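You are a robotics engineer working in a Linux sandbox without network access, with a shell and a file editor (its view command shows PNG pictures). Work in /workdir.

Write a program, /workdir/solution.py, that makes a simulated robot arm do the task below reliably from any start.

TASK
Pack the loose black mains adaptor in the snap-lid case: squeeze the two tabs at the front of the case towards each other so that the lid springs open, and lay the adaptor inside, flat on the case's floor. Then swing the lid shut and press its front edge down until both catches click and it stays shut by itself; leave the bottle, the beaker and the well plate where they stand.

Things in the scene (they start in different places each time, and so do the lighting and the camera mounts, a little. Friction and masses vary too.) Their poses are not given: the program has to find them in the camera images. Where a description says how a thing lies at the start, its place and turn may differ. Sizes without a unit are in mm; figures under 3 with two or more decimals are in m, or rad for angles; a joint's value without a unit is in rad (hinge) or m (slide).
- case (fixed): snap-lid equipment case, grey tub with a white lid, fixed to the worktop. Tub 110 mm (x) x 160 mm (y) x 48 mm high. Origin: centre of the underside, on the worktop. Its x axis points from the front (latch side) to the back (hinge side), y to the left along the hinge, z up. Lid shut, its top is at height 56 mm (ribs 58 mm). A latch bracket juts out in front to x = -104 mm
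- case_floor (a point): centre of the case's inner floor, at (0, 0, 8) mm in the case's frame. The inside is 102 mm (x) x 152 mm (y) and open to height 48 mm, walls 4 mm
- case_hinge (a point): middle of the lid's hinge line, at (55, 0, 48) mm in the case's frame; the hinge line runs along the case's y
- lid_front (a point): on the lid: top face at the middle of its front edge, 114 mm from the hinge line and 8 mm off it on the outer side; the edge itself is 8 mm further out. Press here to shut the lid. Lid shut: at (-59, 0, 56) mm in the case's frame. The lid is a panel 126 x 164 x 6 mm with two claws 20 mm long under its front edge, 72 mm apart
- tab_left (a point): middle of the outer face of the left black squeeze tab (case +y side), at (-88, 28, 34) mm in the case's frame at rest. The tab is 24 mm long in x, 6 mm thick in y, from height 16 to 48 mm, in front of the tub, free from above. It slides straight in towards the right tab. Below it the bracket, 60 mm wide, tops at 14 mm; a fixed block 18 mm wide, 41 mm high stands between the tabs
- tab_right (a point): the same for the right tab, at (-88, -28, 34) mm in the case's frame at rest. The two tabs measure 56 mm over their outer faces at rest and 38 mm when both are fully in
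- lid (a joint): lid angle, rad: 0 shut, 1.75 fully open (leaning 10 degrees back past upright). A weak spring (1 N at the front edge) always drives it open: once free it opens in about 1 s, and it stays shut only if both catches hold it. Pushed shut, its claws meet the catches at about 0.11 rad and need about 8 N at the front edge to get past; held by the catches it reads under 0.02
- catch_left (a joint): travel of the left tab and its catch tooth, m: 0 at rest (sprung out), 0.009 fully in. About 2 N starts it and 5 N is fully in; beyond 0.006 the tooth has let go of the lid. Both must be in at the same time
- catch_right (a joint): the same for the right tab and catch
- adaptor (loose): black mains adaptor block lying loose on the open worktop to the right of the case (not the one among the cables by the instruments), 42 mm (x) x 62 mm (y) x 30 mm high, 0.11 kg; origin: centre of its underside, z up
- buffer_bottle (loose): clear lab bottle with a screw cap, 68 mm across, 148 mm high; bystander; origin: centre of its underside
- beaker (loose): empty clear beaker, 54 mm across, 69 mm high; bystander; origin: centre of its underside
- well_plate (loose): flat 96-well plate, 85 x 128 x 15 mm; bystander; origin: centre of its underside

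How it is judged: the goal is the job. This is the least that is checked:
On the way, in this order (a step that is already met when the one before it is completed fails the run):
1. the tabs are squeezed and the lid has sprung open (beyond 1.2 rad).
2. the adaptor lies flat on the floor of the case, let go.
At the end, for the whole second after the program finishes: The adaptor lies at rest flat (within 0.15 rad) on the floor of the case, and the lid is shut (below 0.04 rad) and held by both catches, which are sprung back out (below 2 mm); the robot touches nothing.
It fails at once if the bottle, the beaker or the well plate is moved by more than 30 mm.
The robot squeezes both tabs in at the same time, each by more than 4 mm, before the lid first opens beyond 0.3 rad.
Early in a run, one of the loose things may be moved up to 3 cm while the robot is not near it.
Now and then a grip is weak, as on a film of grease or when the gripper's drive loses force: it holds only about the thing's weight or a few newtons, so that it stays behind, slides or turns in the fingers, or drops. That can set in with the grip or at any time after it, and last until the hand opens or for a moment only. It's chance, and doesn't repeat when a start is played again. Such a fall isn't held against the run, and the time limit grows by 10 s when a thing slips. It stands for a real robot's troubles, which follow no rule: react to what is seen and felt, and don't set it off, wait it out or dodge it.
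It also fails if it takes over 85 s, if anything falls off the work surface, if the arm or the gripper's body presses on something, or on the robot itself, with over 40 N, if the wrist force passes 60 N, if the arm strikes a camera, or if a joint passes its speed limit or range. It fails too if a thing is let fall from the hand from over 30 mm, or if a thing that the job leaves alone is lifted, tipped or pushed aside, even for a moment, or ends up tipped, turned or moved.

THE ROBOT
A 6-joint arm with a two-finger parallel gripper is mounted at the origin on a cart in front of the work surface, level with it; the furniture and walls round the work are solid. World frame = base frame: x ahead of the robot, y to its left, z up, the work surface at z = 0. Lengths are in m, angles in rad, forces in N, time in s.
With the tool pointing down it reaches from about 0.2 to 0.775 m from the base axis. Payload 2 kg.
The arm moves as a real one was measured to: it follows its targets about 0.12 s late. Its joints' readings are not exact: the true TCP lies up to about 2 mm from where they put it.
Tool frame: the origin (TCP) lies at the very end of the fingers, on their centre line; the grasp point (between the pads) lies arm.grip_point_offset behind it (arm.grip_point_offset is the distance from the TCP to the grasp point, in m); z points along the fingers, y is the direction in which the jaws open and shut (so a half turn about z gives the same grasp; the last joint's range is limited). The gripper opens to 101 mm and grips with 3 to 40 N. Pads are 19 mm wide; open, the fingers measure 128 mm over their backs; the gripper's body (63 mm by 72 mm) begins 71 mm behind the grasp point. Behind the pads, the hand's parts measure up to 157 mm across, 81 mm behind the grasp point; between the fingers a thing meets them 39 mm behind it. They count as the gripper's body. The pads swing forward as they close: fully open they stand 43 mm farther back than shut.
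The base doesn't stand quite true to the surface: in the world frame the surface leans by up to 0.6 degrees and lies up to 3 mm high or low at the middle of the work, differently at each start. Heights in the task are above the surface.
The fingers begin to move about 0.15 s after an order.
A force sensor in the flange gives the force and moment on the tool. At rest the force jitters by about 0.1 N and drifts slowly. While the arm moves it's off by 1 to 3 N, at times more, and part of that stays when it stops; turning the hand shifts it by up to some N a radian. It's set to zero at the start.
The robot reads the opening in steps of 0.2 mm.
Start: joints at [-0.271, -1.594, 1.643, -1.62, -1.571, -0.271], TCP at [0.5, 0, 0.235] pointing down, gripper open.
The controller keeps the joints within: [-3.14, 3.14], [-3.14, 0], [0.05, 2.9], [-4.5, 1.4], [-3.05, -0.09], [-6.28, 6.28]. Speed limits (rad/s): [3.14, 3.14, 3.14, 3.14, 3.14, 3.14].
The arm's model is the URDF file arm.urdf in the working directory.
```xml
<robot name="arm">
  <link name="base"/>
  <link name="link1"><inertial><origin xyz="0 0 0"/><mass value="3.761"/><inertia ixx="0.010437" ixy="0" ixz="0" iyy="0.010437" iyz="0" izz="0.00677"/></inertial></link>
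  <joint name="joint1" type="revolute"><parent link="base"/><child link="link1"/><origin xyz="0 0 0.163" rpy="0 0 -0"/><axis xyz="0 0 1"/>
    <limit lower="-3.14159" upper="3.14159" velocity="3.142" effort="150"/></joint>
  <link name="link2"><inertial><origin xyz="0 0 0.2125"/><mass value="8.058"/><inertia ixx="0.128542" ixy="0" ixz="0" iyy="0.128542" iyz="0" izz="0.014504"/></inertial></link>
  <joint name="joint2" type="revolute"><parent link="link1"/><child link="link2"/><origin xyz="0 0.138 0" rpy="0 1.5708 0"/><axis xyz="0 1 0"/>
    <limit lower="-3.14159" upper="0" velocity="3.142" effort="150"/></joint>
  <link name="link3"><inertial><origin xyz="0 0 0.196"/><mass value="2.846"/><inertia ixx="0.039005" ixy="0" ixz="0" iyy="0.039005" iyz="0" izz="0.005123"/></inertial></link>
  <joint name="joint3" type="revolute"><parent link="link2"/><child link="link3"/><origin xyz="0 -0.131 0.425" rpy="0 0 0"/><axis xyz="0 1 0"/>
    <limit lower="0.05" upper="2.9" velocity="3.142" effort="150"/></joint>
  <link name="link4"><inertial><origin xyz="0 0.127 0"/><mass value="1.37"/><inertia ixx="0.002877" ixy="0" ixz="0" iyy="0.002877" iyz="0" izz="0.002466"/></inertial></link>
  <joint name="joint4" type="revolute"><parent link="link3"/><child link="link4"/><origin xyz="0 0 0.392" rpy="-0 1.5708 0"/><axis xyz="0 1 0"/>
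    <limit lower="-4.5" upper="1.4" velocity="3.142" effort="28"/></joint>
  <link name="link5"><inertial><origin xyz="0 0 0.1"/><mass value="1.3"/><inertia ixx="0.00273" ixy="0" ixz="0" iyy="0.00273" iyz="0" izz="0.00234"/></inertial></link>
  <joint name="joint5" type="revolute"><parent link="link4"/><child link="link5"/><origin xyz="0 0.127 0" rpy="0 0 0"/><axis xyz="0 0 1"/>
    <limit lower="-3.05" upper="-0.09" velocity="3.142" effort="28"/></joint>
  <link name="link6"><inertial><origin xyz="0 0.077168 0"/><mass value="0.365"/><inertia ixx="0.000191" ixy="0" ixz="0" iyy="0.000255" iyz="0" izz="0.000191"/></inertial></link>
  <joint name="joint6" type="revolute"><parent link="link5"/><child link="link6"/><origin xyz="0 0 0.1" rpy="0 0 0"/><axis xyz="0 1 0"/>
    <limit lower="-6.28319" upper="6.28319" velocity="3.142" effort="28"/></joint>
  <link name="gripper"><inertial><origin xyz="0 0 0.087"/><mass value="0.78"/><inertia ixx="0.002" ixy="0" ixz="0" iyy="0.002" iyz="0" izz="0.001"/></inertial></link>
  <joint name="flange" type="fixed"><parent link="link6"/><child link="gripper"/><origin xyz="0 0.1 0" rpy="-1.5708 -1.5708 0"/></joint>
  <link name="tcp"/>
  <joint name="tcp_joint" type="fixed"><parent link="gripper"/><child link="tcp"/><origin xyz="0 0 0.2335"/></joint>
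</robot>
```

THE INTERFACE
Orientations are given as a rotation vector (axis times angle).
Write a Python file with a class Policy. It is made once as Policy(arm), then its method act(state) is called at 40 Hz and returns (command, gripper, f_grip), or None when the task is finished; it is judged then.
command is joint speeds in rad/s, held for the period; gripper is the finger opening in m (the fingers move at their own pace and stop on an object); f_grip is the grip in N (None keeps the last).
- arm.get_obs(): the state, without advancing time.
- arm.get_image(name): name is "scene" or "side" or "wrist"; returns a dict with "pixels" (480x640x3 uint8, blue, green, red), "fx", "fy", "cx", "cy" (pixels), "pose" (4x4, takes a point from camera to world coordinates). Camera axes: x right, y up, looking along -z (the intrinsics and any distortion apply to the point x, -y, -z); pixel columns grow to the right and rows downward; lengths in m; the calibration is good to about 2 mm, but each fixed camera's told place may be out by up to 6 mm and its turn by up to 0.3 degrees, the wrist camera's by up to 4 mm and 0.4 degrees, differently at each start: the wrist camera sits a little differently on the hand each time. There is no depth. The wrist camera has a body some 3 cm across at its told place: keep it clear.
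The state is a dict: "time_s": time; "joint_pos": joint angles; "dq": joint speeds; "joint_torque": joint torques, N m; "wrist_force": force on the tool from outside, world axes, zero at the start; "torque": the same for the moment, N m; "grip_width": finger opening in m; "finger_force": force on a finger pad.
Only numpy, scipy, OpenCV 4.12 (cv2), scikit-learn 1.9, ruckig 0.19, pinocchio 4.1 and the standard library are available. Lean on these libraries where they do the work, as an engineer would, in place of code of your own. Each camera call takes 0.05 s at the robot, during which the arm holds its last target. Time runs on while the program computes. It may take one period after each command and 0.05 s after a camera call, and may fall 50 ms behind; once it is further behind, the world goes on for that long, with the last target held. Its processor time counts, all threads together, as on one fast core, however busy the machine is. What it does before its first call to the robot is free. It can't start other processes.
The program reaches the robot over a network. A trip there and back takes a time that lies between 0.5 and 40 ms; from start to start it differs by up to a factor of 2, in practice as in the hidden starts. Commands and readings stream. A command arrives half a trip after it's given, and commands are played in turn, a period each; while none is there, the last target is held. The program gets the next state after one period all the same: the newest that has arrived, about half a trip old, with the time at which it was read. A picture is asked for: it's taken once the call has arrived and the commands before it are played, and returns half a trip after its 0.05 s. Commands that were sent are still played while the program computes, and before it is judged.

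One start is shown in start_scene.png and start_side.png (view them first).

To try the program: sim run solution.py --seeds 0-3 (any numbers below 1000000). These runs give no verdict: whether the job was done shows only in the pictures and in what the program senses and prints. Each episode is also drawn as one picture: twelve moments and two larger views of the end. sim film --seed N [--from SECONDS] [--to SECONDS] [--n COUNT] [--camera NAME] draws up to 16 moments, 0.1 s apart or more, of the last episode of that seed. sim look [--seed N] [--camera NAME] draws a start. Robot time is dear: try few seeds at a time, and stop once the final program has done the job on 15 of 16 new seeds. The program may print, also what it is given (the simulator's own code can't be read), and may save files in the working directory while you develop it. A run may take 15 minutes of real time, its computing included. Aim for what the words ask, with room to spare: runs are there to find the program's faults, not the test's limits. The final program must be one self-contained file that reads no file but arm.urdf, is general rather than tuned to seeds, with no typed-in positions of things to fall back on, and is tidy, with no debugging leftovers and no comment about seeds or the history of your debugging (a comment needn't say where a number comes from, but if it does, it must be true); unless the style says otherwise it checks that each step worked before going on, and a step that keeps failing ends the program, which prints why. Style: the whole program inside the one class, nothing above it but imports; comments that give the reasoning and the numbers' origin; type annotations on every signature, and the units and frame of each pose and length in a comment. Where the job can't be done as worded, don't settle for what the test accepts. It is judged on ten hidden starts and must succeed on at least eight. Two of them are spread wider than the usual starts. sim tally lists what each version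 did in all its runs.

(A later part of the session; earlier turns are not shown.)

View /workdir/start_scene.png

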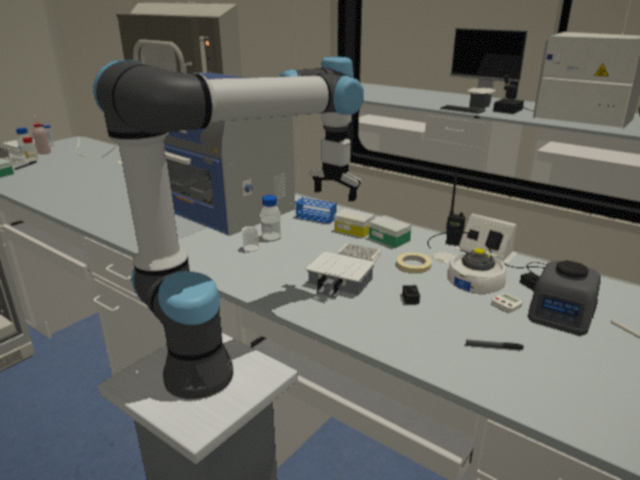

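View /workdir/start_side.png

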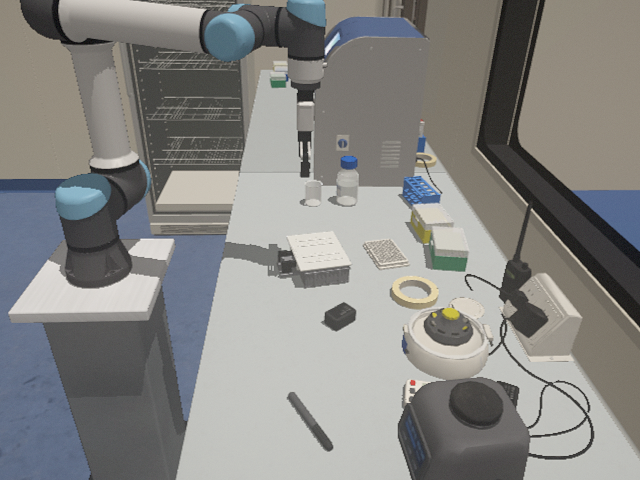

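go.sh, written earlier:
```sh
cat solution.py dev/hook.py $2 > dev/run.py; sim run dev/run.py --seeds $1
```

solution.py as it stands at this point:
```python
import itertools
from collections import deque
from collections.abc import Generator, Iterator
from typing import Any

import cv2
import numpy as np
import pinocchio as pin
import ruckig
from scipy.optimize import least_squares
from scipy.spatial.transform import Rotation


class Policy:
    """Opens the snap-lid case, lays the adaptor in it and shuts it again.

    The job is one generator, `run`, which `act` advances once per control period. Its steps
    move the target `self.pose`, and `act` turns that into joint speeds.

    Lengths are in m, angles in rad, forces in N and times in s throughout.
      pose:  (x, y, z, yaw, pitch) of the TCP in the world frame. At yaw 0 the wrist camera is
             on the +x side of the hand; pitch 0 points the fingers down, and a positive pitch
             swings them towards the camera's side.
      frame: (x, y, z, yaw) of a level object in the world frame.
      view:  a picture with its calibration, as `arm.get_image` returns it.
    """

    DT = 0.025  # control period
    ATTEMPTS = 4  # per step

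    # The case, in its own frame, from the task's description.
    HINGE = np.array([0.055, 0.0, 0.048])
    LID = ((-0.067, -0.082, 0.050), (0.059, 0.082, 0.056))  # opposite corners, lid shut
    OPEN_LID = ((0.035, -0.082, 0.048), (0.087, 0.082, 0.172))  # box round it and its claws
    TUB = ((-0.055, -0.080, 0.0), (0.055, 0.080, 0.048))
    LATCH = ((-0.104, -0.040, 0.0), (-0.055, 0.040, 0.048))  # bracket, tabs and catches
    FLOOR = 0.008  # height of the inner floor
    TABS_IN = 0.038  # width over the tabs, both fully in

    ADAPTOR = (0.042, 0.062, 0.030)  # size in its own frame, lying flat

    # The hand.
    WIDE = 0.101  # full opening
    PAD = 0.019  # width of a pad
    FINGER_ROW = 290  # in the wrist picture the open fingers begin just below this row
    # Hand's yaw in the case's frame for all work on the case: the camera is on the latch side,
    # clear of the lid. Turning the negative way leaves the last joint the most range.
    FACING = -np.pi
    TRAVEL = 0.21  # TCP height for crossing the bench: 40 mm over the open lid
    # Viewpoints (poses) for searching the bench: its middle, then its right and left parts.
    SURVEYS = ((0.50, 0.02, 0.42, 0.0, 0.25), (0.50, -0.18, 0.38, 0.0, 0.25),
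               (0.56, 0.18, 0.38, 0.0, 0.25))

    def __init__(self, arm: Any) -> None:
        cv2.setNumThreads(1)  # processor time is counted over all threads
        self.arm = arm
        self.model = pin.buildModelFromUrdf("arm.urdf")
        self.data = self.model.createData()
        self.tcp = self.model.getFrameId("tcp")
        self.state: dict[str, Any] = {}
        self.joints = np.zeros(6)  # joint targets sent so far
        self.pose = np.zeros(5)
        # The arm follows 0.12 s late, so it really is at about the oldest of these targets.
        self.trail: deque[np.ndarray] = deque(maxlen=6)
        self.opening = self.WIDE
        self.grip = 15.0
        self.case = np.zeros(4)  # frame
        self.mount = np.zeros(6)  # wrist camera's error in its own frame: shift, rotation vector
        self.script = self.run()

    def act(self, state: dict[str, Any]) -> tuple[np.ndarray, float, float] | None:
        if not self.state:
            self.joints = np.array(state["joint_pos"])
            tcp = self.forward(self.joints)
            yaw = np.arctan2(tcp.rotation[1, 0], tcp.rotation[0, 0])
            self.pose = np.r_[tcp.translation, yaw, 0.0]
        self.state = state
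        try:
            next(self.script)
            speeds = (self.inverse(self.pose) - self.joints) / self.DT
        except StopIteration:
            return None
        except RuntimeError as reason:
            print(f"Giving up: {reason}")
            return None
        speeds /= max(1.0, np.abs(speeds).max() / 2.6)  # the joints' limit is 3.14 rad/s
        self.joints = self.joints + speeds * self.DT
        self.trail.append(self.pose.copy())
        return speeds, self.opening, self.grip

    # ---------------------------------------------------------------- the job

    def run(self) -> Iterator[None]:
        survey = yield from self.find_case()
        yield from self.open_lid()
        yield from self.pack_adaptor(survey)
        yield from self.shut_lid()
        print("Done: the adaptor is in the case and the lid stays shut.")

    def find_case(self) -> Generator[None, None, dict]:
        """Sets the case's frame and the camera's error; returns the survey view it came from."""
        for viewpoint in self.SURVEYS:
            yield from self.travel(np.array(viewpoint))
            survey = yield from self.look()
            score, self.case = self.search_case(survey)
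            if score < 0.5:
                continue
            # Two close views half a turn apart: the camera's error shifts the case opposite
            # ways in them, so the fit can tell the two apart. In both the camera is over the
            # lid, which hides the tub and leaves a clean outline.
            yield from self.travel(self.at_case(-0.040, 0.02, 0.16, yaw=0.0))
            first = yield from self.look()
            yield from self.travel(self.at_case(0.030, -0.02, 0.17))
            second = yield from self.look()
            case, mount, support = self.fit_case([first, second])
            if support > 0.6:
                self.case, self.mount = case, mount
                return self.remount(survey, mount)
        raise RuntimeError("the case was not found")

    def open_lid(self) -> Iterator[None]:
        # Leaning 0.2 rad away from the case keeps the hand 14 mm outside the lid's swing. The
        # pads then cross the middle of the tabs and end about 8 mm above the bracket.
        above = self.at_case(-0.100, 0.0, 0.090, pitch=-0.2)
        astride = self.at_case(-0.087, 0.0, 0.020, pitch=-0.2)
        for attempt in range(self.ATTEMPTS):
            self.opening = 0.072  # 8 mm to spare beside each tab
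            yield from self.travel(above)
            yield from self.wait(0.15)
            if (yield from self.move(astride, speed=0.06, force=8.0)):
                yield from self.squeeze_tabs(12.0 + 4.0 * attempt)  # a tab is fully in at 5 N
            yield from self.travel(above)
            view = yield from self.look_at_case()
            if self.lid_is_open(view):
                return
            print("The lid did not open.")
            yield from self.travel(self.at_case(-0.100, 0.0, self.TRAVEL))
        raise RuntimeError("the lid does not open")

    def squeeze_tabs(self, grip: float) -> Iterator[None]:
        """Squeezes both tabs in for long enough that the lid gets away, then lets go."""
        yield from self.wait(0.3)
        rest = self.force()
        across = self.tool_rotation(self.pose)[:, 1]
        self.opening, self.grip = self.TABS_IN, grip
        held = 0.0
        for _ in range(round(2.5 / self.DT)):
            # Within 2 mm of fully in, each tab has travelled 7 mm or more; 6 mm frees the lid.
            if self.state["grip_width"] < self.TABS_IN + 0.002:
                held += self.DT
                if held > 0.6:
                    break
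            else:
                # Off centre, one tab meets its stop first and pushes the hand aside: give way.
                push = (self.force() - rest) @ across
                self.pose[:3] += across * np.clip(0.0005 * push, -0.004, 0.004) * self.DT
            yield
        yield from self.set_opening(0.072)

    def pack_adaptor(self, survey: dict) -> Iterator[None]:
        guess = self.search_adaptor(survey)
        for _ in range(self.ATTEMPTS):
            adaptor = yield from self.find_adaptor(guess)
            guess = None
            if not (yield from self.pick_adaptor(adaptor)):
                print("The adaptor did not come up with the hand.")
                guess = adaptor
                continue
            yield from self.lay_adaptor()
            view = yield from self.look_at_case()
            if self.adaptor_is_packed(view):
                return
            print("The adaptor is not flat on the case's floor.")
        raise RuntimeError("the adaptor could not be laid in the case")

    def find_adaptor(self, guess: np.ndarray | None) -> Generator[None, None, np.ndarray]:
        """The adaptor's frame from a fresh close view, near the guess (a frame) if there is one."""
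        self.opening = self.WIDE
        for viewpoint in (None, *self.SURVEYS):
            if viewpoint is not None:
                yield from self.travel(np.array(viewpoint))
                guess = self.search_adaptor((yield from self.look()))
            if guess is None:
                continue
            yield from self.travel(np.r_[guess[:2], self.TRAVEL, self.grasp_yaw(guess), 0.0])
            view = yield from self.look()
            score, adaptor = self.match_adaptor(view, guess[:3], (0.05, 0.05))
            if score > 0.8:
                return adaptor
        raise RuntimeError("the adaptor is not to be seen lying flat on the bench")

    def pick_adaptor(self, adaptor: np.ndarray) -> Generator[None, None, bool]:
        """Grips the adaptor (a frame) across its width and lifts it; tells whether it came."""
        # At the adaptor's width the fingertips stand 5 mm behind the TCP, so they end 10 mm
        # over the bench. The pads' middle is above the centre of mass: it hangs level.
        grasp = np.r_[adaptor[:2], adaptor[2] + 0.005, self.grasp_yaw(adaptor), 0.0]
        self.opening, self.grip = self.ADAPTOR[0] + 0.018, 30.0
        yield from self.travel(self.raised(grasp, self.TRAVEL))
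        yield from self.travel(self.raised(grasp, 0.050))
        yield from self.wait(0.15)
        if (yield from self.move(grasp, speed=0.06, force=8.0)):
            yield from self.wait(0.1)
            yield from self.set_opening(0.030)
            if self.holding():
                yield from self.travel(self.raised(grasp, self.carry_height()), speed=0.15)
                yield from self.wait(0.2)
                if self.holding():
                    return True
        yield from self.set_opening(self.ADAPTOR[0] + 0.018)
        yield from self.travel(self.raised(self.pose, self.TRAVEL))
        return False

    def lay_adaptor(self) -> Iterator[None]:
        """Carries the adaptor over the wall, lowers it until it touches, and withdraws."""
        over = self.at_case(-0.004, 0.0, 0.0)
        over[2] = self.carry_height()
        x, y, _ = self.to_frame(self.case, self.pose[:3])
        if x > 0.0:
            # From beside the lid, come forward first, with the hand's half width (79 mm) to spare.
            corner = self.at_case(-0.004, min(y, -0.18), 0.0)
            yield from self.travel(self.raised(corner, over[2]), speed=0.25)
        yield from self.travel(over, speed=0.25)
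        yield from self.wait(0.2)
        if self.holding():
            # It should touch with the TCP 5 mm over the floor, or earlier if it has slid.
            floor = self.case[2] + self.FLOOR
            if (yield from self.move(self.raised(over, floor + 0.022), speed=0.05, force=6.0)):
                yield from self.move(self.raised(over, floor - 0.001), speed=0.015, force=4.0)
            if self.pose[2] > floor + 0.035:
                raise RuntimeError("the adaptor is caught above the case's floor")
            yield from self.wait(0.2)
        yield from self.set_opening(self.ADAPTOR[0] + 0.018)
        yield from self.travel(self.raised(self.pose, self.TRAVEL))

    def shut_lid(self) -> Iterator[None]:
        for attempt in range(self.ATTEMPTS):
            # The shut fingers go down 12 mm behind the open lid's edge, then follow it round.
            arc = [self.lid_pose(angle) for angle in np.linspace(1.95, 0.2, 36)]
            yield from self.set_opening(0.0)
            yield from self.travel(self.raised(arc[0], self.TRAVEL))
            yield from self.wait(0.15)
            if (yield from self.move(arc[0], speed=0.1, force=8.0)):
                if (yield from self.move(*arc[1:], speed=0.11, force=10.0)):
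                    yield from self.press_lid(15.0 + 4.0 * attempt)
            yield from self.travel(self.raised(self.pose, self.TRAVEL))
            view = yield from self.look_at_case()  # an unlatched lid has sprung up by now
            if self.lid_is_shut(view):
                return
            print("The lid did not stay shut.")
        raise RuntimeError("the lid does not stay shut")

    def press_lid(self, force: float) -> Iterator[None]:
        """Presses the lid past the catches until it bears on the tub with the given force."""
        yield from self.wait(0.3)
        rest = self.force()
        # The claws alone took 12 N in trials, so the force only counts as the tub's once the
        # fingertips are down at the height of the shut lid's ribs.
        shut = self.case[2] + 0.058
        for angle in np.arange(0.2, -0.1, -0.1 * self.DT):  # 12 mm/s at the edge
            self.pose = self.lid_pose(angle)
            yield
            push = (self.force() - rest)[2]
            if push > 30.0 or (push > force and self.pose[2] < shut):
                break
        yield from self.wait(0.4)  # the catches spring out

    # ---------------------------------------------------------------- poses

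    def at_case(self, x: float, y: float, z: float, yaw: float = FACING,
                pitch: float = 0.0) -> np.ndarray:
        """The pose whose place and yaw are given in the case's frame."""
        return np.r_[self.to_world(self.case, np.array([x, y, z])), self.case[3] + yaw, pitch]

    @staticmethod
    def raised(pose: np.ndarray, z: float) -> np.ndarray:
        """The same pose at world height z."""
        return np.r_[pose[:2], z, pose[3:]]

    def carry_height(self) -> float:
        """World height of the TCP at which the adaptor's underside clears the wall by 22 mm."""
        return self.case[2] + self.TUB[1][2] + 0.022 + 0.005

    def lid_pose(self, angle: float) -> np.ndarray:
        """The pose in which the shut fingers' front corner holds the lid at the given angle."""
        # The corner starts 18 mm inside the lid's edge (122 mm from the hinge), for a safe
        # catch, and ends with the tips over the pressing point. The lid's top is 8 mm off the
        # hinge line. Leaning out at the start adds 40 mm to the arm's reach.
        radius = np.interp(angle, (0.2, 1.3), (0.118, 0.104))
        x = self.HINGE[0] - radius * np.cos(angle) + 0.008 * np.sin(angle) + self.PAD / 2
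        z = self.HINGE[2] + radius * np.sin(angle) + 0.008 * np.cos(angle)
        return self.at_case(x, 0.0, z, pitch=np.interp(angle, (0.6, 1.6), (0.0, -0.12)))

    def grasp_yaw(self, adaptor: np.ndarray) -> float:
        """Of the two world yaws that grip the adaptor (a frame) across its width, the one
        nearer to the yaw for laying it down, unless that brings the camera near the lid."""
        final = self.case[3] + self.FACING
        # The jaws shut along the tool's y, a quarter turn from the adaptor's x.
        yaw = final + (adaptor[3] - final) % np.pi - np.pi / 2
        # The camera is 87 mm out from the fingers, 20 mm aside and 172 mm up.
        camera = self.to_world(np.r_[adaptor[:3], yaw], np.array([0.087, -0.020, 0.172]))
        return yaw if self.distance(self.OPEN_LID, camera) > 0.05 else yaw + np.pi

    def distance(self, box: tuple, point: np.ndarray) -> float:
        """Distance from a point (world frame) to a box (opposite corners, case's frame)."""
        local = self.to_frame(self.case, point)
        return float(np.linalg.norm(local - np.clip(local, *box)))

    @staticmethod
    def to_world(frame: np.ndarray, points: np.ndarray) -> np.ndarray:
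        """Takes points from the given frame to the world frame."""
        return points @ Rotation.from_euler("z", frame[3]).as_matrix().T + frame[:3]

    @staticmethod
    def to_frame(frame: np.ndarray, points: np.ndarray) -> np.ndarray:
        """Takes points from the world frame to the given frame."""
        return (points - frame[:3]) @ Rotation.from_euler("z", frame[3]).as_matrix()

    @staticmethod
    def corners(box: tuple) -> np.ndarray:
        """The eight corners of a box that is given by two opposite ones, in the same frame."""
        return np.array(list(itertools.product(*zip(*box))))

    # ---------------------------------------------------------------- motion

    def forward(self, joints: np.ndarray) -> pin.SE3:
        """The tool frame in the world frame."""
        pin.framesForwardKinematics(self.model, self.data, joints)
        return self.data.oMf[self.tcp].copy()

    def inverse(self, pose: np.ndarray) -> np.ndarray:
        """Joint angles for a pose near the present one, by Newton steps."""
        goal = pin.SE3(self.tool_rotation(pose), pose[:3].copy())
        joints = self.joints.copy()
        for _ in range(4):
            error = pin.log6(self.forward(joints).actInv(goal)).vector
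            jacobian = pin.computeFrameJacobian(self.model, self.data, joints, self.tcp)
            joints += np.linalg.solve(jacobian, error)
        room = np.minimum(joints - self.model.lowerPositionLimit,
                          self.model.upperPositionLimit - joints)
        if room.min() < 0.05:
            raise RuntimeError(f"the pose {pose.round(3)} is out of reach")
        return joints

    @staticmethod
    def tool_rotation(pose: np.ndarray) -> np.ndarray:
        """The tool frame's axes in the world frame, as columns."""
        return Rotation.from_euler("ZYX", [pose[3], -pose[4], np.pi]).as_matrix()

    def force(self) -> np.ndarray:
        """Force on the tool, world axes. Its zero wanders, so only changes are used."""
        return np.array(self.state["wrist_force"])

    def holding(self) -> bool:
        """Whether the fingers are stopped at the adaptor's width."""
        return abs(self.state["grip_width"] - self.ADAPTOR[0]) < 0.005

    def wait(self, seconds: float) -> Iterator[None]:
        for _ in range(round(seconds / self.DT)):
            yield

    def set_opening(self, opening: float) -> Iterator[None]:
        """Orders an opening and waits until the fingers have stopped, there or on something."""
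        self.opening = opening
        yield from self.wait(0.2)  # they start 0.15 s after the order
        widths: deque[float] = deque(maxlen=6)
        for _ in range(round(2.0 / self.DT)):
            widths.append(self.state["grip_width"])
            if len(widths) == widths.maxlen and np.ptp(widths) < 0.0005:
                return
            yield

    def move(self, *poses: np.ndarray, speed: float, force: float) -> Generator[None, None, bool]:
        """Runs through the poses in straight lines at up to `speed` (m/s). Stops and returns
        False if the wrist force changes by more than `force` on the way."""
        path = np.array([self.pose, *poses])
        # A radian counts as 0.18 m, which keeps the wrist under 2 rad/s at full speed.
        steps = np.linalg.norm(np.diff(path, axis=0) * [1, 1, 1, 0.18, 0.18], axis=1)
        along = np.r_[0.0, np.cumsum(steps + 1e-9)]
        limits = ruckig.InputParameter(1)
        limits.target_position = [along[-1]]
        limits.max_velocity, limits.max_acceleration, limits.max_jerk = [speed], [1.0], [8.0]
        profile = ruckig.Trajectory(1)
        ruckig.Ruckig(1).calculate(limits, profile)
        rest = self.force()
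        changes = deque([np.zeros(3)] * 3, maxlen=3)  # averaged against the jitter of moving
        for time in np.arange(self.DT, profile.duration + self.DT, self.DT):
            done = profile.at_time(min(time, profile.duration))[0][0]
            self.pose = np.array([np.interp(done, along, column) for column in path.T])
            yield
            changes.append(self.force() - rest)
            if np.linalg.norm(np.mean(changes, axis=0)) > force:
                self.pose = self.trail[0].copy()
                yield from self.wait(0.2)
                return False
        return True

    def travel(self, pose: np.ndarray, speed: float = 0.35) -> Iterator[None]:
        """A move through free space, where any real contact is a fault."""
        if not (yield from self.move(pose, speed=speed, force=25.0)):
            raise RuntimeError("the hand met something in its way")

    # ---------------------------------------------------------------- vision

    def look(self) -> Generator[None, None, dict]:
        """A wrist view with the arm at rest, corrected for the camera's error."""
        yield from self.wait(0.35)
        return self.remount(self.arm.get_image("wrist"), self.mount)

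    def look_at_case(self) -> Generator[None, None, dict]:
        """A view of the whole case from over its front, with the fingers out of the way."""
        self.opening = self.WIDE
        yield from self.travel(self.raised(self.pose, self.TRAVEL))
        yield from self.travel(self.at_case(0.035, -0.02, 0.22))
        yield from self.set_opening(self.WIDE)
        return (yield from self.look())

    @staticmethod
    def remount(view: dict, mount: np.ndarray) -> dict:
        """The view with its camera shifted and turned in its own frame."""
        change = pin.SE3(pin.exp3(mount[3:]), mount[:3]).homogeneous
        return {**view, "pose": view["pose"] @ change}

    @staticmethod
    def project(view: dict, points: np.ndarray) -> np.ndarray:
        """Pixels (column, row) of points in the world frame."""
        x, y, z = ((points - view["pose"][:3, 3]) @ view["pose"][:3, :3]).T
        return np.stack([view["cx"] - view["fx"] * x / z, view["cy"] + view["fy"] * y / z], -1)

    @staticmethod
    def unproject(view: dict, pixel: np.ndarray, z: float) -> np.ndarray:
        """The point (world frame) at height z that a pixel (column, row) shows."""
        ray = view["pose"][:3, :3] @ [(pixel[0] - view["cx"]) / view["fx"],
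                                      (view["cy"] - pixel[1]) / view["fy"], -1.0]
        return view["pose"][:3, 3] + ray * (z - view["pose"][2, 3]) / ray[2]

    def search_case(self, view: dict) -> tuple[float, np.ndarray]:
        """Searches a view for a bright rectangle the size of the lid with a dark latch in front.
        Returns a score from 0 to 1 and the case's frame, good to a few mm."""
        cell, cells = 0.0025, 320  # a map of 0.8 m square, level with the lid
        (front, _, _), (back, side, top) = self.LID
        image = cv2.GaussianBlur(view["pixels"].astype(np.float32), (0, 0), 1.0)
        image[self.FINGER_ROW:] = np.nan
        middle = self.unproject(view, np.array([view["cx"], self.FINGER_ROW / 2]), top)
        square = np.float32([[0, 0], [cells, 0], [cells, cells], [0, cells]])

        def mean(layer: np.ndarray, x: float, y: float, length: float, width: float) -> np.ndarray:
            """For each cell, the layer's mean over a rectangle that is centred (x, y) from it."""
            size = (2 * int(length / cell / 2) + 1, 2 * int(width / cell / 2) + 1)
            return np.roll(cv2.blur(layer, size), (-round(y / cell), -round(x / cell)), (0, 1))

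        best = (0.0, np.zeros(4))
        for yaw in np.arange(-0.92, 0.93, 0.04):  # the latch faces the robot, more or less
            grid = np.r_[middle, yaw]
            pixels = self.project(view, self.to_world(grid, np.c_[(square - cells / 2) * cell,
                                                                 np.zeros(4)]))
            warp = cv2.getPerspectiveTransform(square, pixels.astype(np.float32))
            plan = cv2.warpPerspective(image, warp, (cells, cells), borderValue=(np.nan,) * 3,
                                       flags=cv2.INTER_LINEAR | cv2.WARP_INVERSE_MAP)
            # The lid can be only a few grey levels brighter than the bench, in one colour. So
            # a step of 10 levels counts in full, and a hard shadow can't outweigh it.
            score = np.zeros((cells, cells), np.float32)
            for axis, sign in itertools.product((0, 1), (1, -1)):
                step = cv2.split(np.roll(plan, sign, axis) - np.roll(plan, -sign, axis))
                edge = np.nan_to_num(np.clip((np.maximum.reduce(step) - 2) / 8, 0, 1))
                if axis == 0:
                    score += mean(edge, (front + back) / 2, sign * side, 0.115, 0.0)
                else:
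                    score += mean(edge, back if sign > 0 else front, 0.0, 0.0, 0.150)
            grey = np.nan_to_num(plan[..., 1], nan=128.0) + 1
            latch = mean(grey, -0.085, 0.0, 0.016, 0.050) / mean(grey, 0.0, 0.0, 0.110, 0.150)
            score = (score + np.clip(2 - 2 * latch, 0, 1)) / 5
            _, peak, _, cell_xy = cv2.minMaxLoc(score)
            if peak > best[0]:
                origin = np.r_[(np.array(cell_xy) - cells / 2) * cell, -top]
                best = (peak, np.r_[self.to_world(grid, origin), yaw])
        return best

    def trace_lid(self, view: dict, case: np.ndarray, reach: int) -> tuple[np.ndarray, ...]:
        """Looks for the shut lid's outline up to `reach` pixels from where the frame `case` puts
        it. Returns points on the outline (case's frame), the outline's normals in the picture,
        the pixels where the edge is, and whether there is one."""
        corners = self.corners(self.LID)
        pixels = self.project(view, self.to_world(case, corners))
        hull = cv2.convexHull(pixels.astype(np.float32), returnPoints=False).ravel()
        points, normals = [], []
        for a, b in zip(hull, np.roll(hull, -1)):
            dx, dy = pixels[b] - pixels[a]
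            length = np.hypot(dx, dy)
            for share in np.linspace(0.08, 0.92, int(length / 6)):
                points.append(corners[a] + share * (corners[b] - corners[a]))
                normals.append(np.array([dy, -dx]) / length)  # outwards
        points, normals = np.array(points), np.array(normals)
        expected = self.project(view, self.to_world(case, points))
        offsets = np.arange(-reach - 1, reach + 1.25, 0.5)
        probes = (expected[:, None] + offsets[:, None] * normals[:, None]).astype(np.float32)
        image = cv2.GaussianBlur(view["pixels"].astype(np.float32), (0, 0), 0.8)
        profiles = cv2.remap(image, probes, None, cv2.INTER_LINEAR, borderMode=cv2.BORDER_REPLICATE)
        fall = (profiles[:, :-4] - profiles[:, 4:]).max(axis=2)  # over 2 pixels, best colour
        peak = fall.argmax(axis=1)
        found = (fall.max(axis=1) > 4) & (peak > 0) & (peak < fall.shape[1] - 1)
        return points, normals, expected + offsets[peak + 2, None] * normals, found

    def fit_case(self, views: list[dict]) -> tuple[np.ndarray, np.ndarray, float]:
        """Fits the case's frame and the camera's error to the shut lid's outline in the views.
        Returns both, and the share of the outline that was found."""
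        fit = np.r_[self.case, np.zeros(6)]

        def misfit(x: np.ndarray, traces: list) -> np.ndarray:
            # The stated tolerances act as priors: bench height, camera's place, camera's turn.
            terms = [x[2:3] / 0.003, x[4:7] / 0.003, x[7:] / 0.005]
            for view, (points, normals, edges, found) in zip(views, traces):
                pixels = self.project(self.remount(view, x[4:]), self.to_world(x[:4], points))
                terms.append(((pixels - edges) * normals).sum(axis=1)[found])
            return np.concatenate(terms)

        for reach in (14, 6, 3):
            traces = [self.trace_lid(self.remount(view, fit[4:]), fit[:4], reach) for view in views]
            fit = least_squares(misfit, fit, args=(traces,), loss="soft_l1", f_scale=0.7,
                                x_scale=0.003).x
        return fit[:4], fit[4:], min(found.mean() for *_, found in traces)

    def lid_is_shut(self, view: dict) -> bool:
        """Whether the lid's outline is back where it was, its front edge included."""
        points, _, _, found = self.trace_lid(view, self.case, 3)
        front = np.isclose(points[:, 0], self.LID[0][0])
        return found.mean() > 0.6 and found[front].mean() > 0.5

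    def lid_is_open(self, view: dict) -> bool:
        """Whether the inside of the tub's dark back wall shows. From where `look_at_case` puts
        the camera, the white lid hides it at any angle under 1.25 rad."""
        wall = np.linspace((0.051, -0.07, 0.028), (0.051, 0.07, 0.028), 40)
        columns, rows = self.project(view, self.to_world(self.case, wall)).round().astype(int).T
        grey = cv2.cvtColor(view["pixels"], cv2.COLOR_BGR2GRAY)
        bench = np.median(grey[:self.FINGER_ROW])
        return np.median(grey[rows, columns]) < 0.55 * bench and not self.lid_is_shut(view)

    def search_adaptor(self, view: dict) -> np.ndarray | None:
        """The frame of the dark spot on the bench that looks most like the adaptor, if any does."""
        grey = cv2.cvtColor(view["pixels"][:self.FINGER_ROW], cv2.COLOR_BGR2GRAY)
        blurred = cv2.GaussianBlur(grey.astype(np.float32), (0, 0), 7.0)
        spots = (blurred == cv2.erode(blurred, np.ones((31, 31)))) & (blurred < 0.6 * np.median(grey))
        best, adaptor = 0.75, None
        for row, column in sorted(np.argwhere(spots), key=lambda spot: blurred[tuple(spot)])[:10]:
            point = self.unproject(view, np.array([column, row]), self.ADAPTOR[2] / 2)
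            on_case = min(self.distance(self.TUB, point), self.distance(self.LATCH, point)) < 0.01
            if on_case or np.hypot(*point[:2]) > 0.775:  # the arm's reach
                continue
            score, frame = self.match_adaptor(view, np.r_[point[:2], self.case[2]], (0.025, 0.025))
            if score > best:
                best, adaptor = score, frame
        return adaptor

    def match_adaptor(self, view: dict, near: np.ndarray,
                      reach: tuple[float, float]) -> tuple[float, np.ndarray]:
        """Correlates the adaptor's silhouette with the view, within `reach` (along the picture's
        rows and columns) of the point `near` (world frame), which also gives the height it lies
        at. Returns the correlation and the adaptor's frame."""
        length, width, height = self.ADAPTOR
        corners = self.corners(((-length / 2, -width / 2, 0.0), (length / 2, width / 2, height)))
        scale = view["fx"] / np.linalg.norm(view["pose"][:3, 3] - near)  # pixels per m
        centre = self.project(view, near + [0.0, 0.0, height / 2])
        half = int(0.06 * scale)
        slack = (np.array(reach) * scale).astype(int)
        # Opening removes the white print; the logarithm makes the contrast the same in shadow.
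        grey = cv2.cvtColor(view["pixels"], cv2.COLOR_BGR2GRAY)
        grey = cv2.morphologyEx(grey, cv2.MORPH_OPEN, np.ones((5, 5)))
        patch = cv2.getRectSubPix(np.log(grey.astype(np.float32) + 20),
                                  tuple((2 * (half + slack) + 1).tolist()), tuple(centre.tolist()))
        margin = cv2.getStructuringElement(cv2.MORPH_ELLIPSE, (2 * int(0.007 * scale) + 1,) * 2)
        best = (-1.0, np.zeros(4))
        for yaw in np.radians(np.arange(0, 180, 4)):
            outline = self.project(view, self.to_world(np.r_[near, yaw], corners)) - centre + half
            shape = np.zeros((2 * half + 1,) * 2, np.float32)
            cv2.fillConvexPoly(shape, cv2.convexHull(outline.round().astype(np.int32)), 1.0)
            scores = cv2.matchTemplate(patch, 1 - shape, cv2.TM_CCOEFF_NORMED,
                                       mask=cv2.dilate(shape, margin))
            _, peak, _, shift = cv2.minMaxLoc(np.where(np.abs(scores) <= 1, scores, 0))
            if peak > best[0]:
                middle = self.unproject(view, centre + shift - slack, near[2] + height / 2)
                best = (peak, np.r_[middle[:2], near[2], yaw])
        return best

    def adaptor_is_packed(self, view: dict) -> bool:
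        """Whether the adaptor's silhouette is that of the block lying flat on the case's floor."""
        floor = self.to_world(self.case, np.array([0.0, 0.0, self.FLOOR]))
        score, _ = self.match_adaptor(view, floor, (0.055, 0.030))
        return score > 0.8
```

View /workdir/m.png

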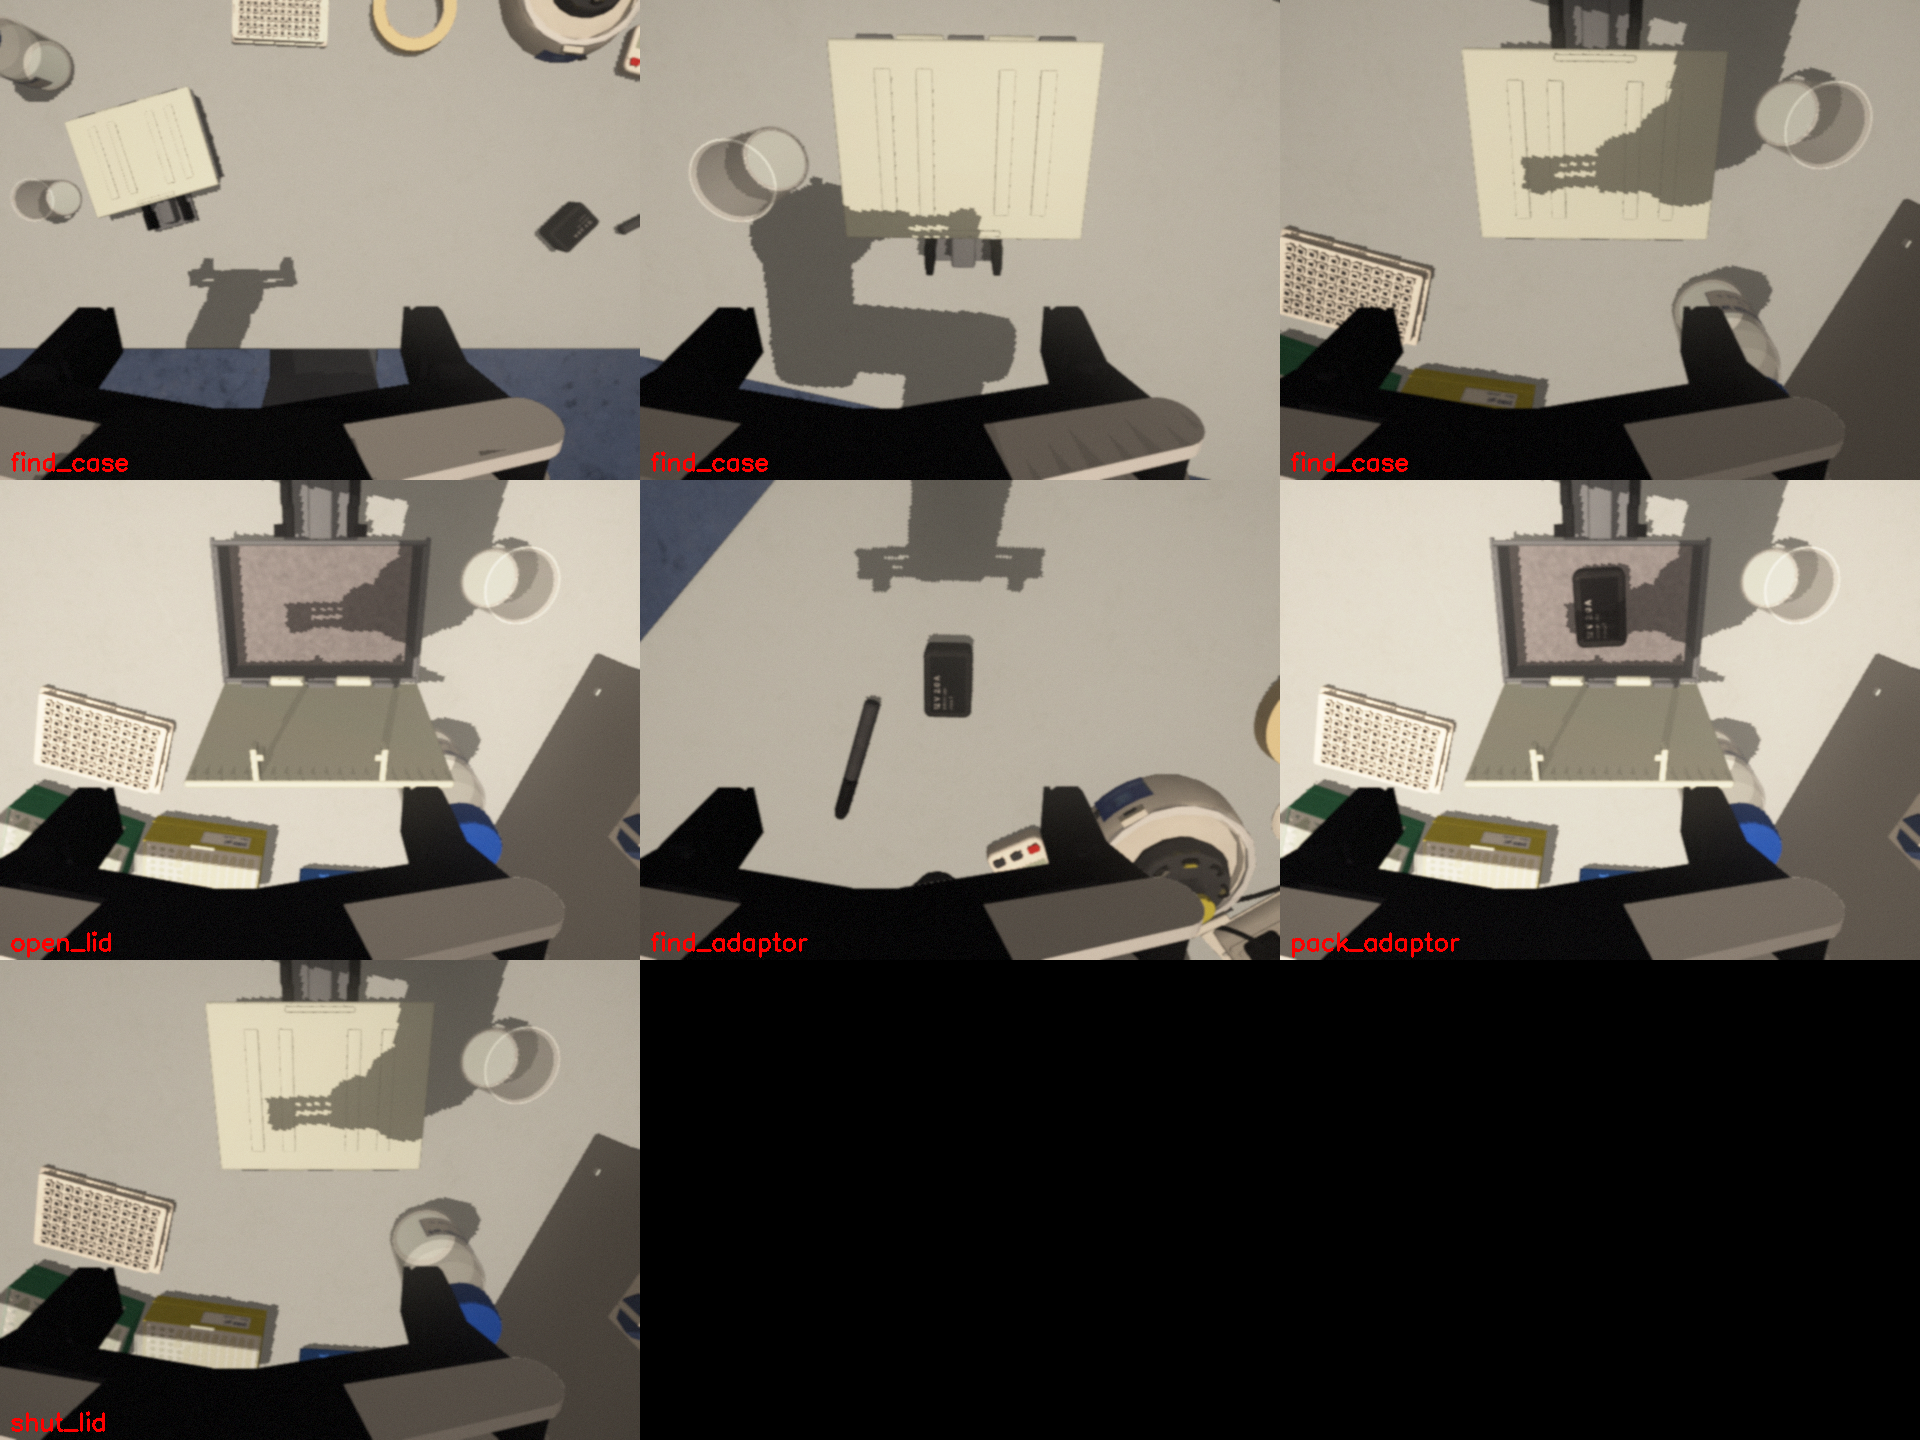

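```bash
cd /workdir; cat > dev/t2.py <<'E'
import sys,pickle,glob,cv2,numpy as np
src=open('solution.py').read()
exec(src)
np.set_printoptions(precision=4,suppress=True,linewidth=200)
p=Policy(None); out=[]
for f in sorted(glob.glob('data/a*'))[1:]:
    sh,log,p.case=pickle.load(open(f,'rb'))
    for t,v in sh:
        if t=='find_adaptor': g=p.search_adaptor(v)
        elif t=='pack_adaptor': g=p.to_world(p.case,np.array([0,0,.008]))
        else: continue
        s,a=p.match_adaptor(v,g[:3],(.03,.03))
        uv=p.project(v,p.to_world(a,p.corners(((-.021,-.031,0),(.021,.031,.03)))))
        c=uv.mean(0).astype(int); im=cv2.resize(v['pixels'][c[1]-60:c[1]+60,c[0]-60:c[0]+60],None,fx=4,fy=4)
        im=(255*(im/255)**.6).astype(np.uint8)
        cv2.polylines(im,[cv2.convexHull(((uv-c+60.5)*4).astype(np.int32))],True,(0,0,255),1); out.append(im)
cv2.imwrite('m.png',np.hstack(out))
E
python3 dev/t2.py
```

View /workdir/m.png

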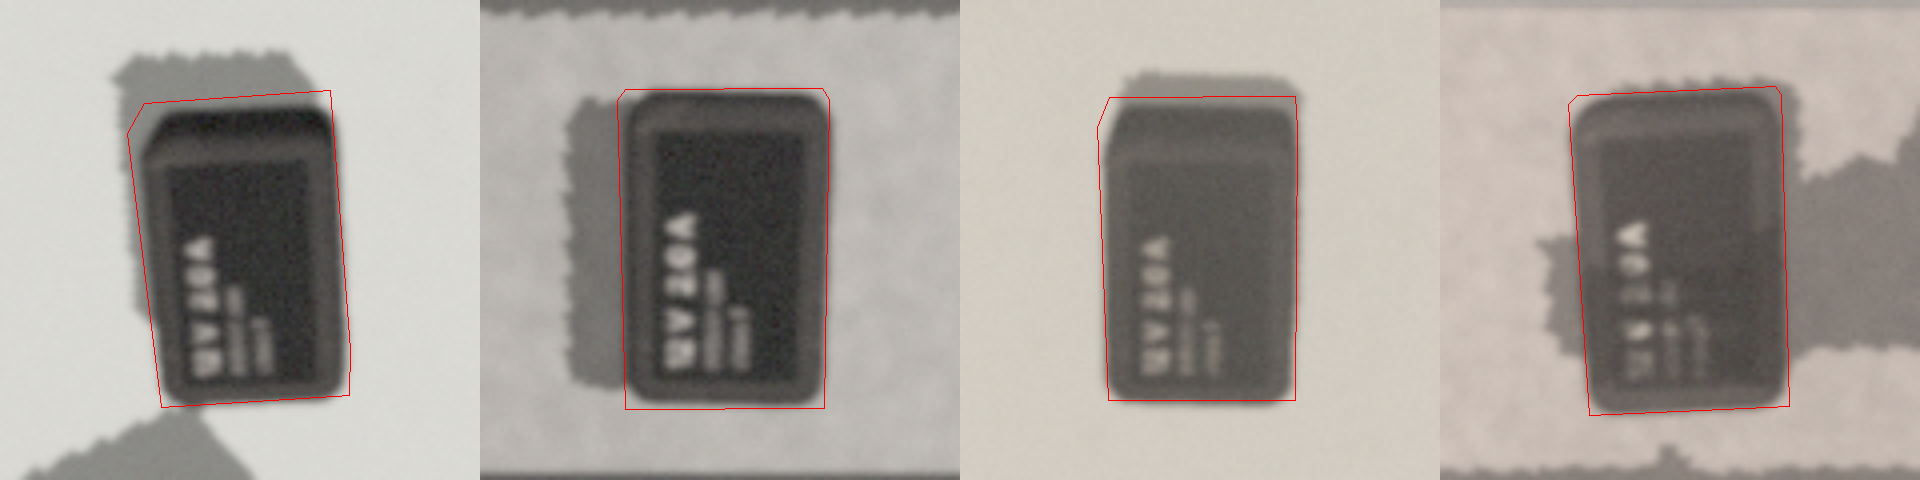

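```bash
cd /workdir; python3 - <<'E'
s=open('solution.py').read()
s=s.replace('''                      reach: tuple[float, float]) -> tuple[float, np.ndarray]:''','''                      reach: tuple[float, float],
                      size: tuple = ADAPTOR) -> tuple[float, np.ndarray]:''')
s=s.replace('''        length, width, height = self.ADAPTOR
        corners = self.corners(((-length / 2, -width / 2, 0.0), (length / 2, width / 2, height)))
''','''        height = size[2]
        # The block is a smaller box grown by the radius of its rounded edges.
        core = np.array(size) / 2 - self.ROUNDING
        corners = self.corners((-core, core)) + [0.0, 0.0, height / 2]
''')
s=s.replace('''        margin = cv2.getStr''','''        turn = np.linspace(0, 2 * np.pi, 16, endpoint=False)
        circle = (self.ROUNDING * scale - 1) * np.c_[np.cos(turn), np.sin(turn)]  # filling adds 1
        margin = cv2.getStr''')
s=s.replace('''            shape = np.zeros((2 * half''','''            outline = (outline[:, None] + circle).reshape(-1, 2)
            shape = np.zeros((2 * half''')
s=s.replace('''lying flat

    # The hand''','''lying flat
    ROUNDING = 0.006  # radius of its edges, as seen in close pictures

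    # The hand''')
open('solution.py','w').write(s)
E
cat > dev/t3.py <<'E'
import sys,pickle,glob,cv2,numpy as np
src=open('solution.py').read()
for r,k in((.004,0.5),(.006,0.5),(.006,1),(.008,0.5),(.008,1)):
  exec(src.replace('ROUNDING = 0.006',f'ROUNDING = {r}').replace('scale - 1)',f'scale - {k})'))
  p=Policy(None); out=[]
  for f in sorted(glob.glob('data/a*'))[1:]:
    sh,log,p.case=pickle.load(open(f,'rb'))
    for i,(t,v) in enumerate(sh):
        if t=='find_adaptor' or i==0: g=p.search_adaptor(v)
        elif t=='pack_adaptor': g=p.to_world(p.case,np.array([0,0,.008]))
        else: continue
        out.append([round(p.match_adaptor(v,g[:3],(.03,.03),z)[0],2) for z in((.042,.062,.03),(.03,.062,.042),(.042,.03,.062))])
  print(r,k,out)
E
python3 dev/t3.py
```

```text
0.004 0.5 [[0.89, 0.65, 0.75], [0.9, 0.68, 0.74], [0.87, 0.7, 0.71], [0.91, 0.8, 0.71], [0.92, 0.69, 0.74], [0.86, 0.7, 0.69]]
0.006 0.5 [[0.89, 0.65, 0.75], [0.89, 0.68, 0.73], [0.86, 0.71, 0.72], [0.86, 0.74, 0.72], [0.91, 0.7, 0.75], [0.85, 0.72, 0.7]]
0.006 1 [[0.89, 0.66, 0.77], [0.89, 0.69, 0.74], [0.83, 0.73, 0.72], [0.82, 0.72, 0.72], [0.89, 0.7, 0.75], [0.84, 0.73, 0.7]]
0.008 0.5 [[0.89, 0.65, 0.76], [0.87, 0.69, 0.73], [0.83, 0.72, 0.72], [0.77, 0.7, 0.71], [0.88, 0.7, 0.75], [0.83, 0.72, 0.7]]
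Traceback (most recent call last):
  File "/workdir/dev/t3.py", line 12, in <module>
    out.append([round(p.match_adaptor(v,g[:3],(.03,.03),z)[0],2) for z in((.042,.062,.03),(.03,.062,.042),(.042,.03,.062))])
                                        ~^^^^
TypeError: 'NoneType' object is not subscriptable
```

```bash
cd /workdir; python3 - <<'E'
s=open('solution.py').read()
a=s.index("        # Opening removes the white print"); b=s.index("        turn = np.linspace(0, 2")
s=s[:a]+'''        grey = cv2.cvtColor(view["pixels"], cv2.COLOR_BGR2GRAY)
        grey = cv2.morphologyEx(grey, cv2.MORPH_OPEN, np.ones((5, 5)))  # removes the white print
        patch = cv2.getRectSubPix(grey.astype(np.float32), (2 * (half + slack) + 1).tolist(),
                                  centre.tolist())
        # Shadows are more than twice as bright as the black block: clipping there hides them.
        black = cv2.GaussianBlur(patch, (0, 0), 0.006 * scale)[half:-half, half:-half].min()
        patch = np.minimum(patch, 2 * black + 25)
'''+s[b:]
s=s.replace("cv2.matchTemplate(patch, 1 - shape, cv2.TM_CCOEFF_NORMED,\n                                       mask=cv2.dilate(shape, margin))","cv2.matchTemplate(patch, 1 - cv2.GaussianBlur(shape, (0, 0), 1.0),\n                                       cv2.TM_CCOEFF_NORMED, mask=cv2.dilate(shape, margin))")
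open('solution.py','w').write(s)
E
sed -i 's/in((.004,0.5),.*/in((.003,0.5),(.004,0.5),(.004,1),(.005,0.5),(.006,0.5)):/' dev/t3.py; python3 dev/t3.py
```

```text
0.003 0.5 [[0.82, 0.66, 0.76], [0.83, 0.67, 0.71], [0.83, 0.63, 0.68], [0.96, 0.89, 0.7], [0.95, 0.72, 0.75], [0.93, 0.75, 0.72]]
0.004 0.5 [[0.83, 0.66, 0.73], [0.85, 0.68, 0.71], [0.84, 0.65, 0.69], [0.96, 0.86, 0.73], [0.96, 0.72, 0.77], [0.93, 0.75, 0.74]]
0.004 1 [[0.87, 0.63, 0.77], [0.86, 0.67, 0.71], [0.85, 0.67, 0.71], [0.95, 0.83, 0.73], [0.97, 0.72, 0.78], [0.93, 0.78, 0.74]]
0.005 0.5 [[0.86, 0.65, 0.75], [0.85, 0.67, 0.71], [0.85, 0.66, 0.7], [0.96, 0.82, 0.73], [0.97, 0.73, 0.78], [0.93, 0.76, 0.74]]
0.006 0.5 [[0.86, 0.65, 0.76], [0.86, 0.68, 0.71], [0.85, 0.67, 0.72], [0.92, 0.8, 0.76], [0.96, 0.73, 0.78], [0.93, 0.78, 0.74]]
```

```bash
cd /workdir; sed -i 's/np.minimum(patch, 2 \* black + 25)/np.minimum(patch, black + 65)/' solution.py;  python3 dev/t3.py; sed -i 's/ROUNDING = 0.006/ROUNDING = 0.005/; s/scale - 1) \*/scale - 0.5) */; s/# filling adds 1/# filling adds 0.5/' solution.py; sh dev/go.sh 5,14,18,23,32,35
```

```text
0.003 0.5 [[0.92, 0.68, 0.78], [0.91, 0.7, 0.75], [0.89, 0.68, 0.73], [0.96, 0.89, 0.69], [0.95, 0.72, 0.75], [0.93, 0.74, 0.72]]
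0.004 0.5 [[0.93, 0.69, 0.79], [0.92, 0.71, 0.75], [0.9, 0.7, 0.74], [0.96, 0.87, 0.72], [0.96, 0.72, 0.76], [0.93, 0.74, 0.74]]
0.004 1 [[0.96, 0.67, 0.82], [0.93, 0.71, 0.75], [0.9, 0.72, 0.75], [0.96, 0.84, 0.72], [0.97, 0.72, 0.78], [0.92, 0.77, 0.74]]
0.005 0.5 [[0.95, 0.69, 0.8], [0.93, 0.71, 0.75], [0.91, 0.71, 0.74], [0.96, 0.83, 0.72], [0.97, 0.72, 0.78], [0.93, 0.75, 0.74]]
0.006 0.5 [[0.95, 0.7, 0.8], [0.93, 0.72, 0.75], [0.9, 0.72, 0.75], [0.93, 0.81, 0.75], [0.96, 0.73, 0.78], [0.92, 0.77, 0.74]]
seed 5: ran (21.51 s, 0.93 s of it while the program computed)
  peaks (forces smoothed over 0.04 s; joint_speed as a share of its limit): {'wrist_N': 9.57, 'joint_speed': 0.67}
  printed:
    search (0.9527131915092468, array([ 0.5664,  0.1255,  0.    , -0.12  ]))
    fit (array([ 0.5624,  0.1261, -0.0032, -0.1344]), array([-0.0007, -0.0017,  0.0018, -0.0044,  0.0009,  0.0003]), np.float64(0.8435374149659864))
     match 16.2 0.661 [ 0.6552  0.171  -0.0032  3.002 ]
     match 16.2 0.732 [ 0.6423  0.0712 -0.0032  3.0718]
     match 17.8 0.664 [ 0.6487  0.1451 -0.0032  3.0718]
     match 20.0 0.748 [ 0.6441  0.1857 -0.0032  3.002 ]
     match 20.0 0.61 [ 0.6304  0.0842 -0.0032  3.002 ]
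    Giving up: the adaptor is not to be seen lying flat on the bench
    data/a1799218310852.pkl
seed 14: ran (41.04 s, 0.63 s of it while the program computed)
  peaks (forces smoothed over 0.04 s; joint_speed as a share of its limit): {'wrist_N': 19.68, 'joint_speed': 0.6}
  printed:
    search (0.9862191081047058, array([0.6225, 0.1905, 0.    , 0.24  ]))
    fit (array([ 0.6232,  0.1893, -0.0009,  0.2108]), array([-0.0017,  0.0013,  0.0018, -0.0004, -0.0047, -0.0015]), np.float64(0.7466666666666667))
     match 13.4 0.948 [ 0.3885 -0.359  -0.0009  2.3736]
     match 16.2 0.952 [ 0.4101 -0.3637 -0.0009  2.3736]
     contact lay_adaptor 26.03 [-4.     -0.     12.2745]
     match 29.0 0.905 [0.62   0.1886 0.0071 1.8151]
     pressed [-53.7404   0.      50.6837] [-7.4213 -0.304  18.0301]
    Done: the adaptor is in the case and the lid stays shut.
    data/a1799218365772.pkl
seed 18: ran (40.0 s, 0.8 s of it while the program computed)
  peaks (forces smoothed over 0.04 s; joint_speed as a share of its limit): {'wrist_N': 19.76, 'joint_speed': 0.59}
  printed:
    search (1.0, array([ 0.5646,  0.1404,  0.    , -0.28  ]))
    fit (array([ 0.5669,  0.1397,  0.0007, -0.2553]), array([-0.0004,  0.0027, -0.0001,  0.0001,  0.0004,  0.0001]), np.float64(0.8092105263157895))
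     match 13.3 0.953 [ 0.4488 -0.3012  0.0007  0.2793]
     match 13.3 0.623 [0.4015 0.0039 0.0007 2.8623]
     match 16.0 0.952 [ 0.4525 -0.2725  0.0007  0.2793]
     contact lay_adaptor 25.07 [-4.      0.     14.8995]
     match 28.0 0.894 [0.5637 0.1405 0.0087 1.3265]
     pressed [-53.7255   0.      51.2749] [-2.622  -3.98   18.6255]
    Done: the adaptor is in the case and the lid stays shut.
    data/a1799218366274.pkl
seed 23: ran (41.63 s, 0.53 s of it while the program computed)
  peaks (forces smoothed over 0.04 s; joint_speed as a share of its limit): {'wrist_N': 20.88, 'joint_speed': 0.59}
  printed:
    search (1.0, array([ 0.617 ,  0.1975,  0.    , -0.24  ]))
    fit (array([ 0.6192,  0.2006,  0.0014, -0.2382]), array([-0.001 ,  0.0019, -0.0007,  0.0003, -0.001 , -0.0006]), np.float64(0.8026315789473685))
     match 13.4 0.944 [ 0.5796 -0.3002  0.0014  0.3491]
     match 15.9 0.919 [ 0.5929 -0.3202  0.0014  0.3491]
     contact lay_adaptor 26.62 [-4.     -0.     10.7745]
     match 29.6 0.931 [0.6139 0.2028 0.0094 1.3265]
     pressed [-53.7468  -0.      50.3881] [-20.7529  -3.3563  19.8033]
    Done: the adaptor is in the case and the lid stays shut.
    data/a1799218371757.pkl
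seed 32: ran (40.63 s, 0.63 s of it while the program computed)
  peaks (forces smoothed over 0.04 s; joint_speed as a share of its limit): {'wrist_N': 19.68, 'joint_speed': 0.59}
  printed:
    search (0.7846769094467163, array([ 0.5406,  0.2243,  0.    , -0.12  ]))
    fit (array([ 0.5376,  0.2233, -0.0008, -0.1144]), array([ 0.0016,  0.0001,  0.0009, -0.0014,  0.002 ,  0.001 ]), np.float64(0.8466666666666667))
     match 13.4 0.915 [ 0.4227 -0.3241 -0.0008  0.9076]
     match 13.4 0.63 [ 0.3787  0.0428 -0.0008  1.3963]
     match 16.2 0.881 [ 0.4494 -0.3207 -0.0008  0.9076]
     contact lay_adaptor 25.74 [-4.     -0.     13.7745]
     match 28.7 0.958 [0.5334 0.2229 0.0072 1.4661]
     pressed [-53.6976  -0.      52.1615] [-5.8296  2.6853 18.9064]
    Done: the adaptor is in the case and the lid stays shut.
    data/a1799218417113.pkl
seed 35: ran (45.99 s, 0.98 s of it while the program computed)
  peaks (forces smoothed over 0.04 s; joint_speed as a share of its limit): {'wrist_N': 19.8, 'joint_speed': 0.61}
  printed:
    search (0.9470728039741516, array([0.6457, 0.0213, 0.    , 0.28  ]))
    fit (array([ 0.6487,  0.0204, -0.0018,  0.2692]), array([-0.0002,  0.0014,  0.0053,  0.0003, -0.0013, -0.0005]), np.float64(0.9366197183098591))
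     match 13.3 0.921 [ 0.5286 -0.3967 -0.0018  0.3491]
     match 13.3 0.626 [ 0.3908 -0.2507 -0.0018  1.2566]
     match 13.3 0.65 [ 0.3997 -0.09   -0.0018  2.8623]
     match 16.1 0.945 [ 0.5465 -0.4047 -0.0018  0.3491]
    The adaptor did not come up with the hand.
     match 22.1 0.956 [ 0.5457 -0.405  -0.0018  0.3491]
     contact lay_adaptor 31.08 [-4.      0.     14.8995]
     match 34.1 0.892 [0.6443 0.0174 0.0062 1.8151]
     pressed [-53.6976   0.      52.1615] [-9.3297  5.0029 17.6914]
    Done: the adaptor is in the case and the lid stays shut.
    data/a1799218496741.pkl
seed 5 drawn, picture: /workdir/pics/film_10_5.png
seed 14 drawn, picture: /workdir/pics/film_10_14.png
seed 18 drawn, picture: /workdir/pics/film_10_18.png
seed 23 drawn, picture: /workdir/pics/film_10_23.png
seed 32 drawn, picture: /workdir/pics/film_10_32.png
seed 35 drawn, picture: /workdir/pics/film_10_35.png
6 run
```

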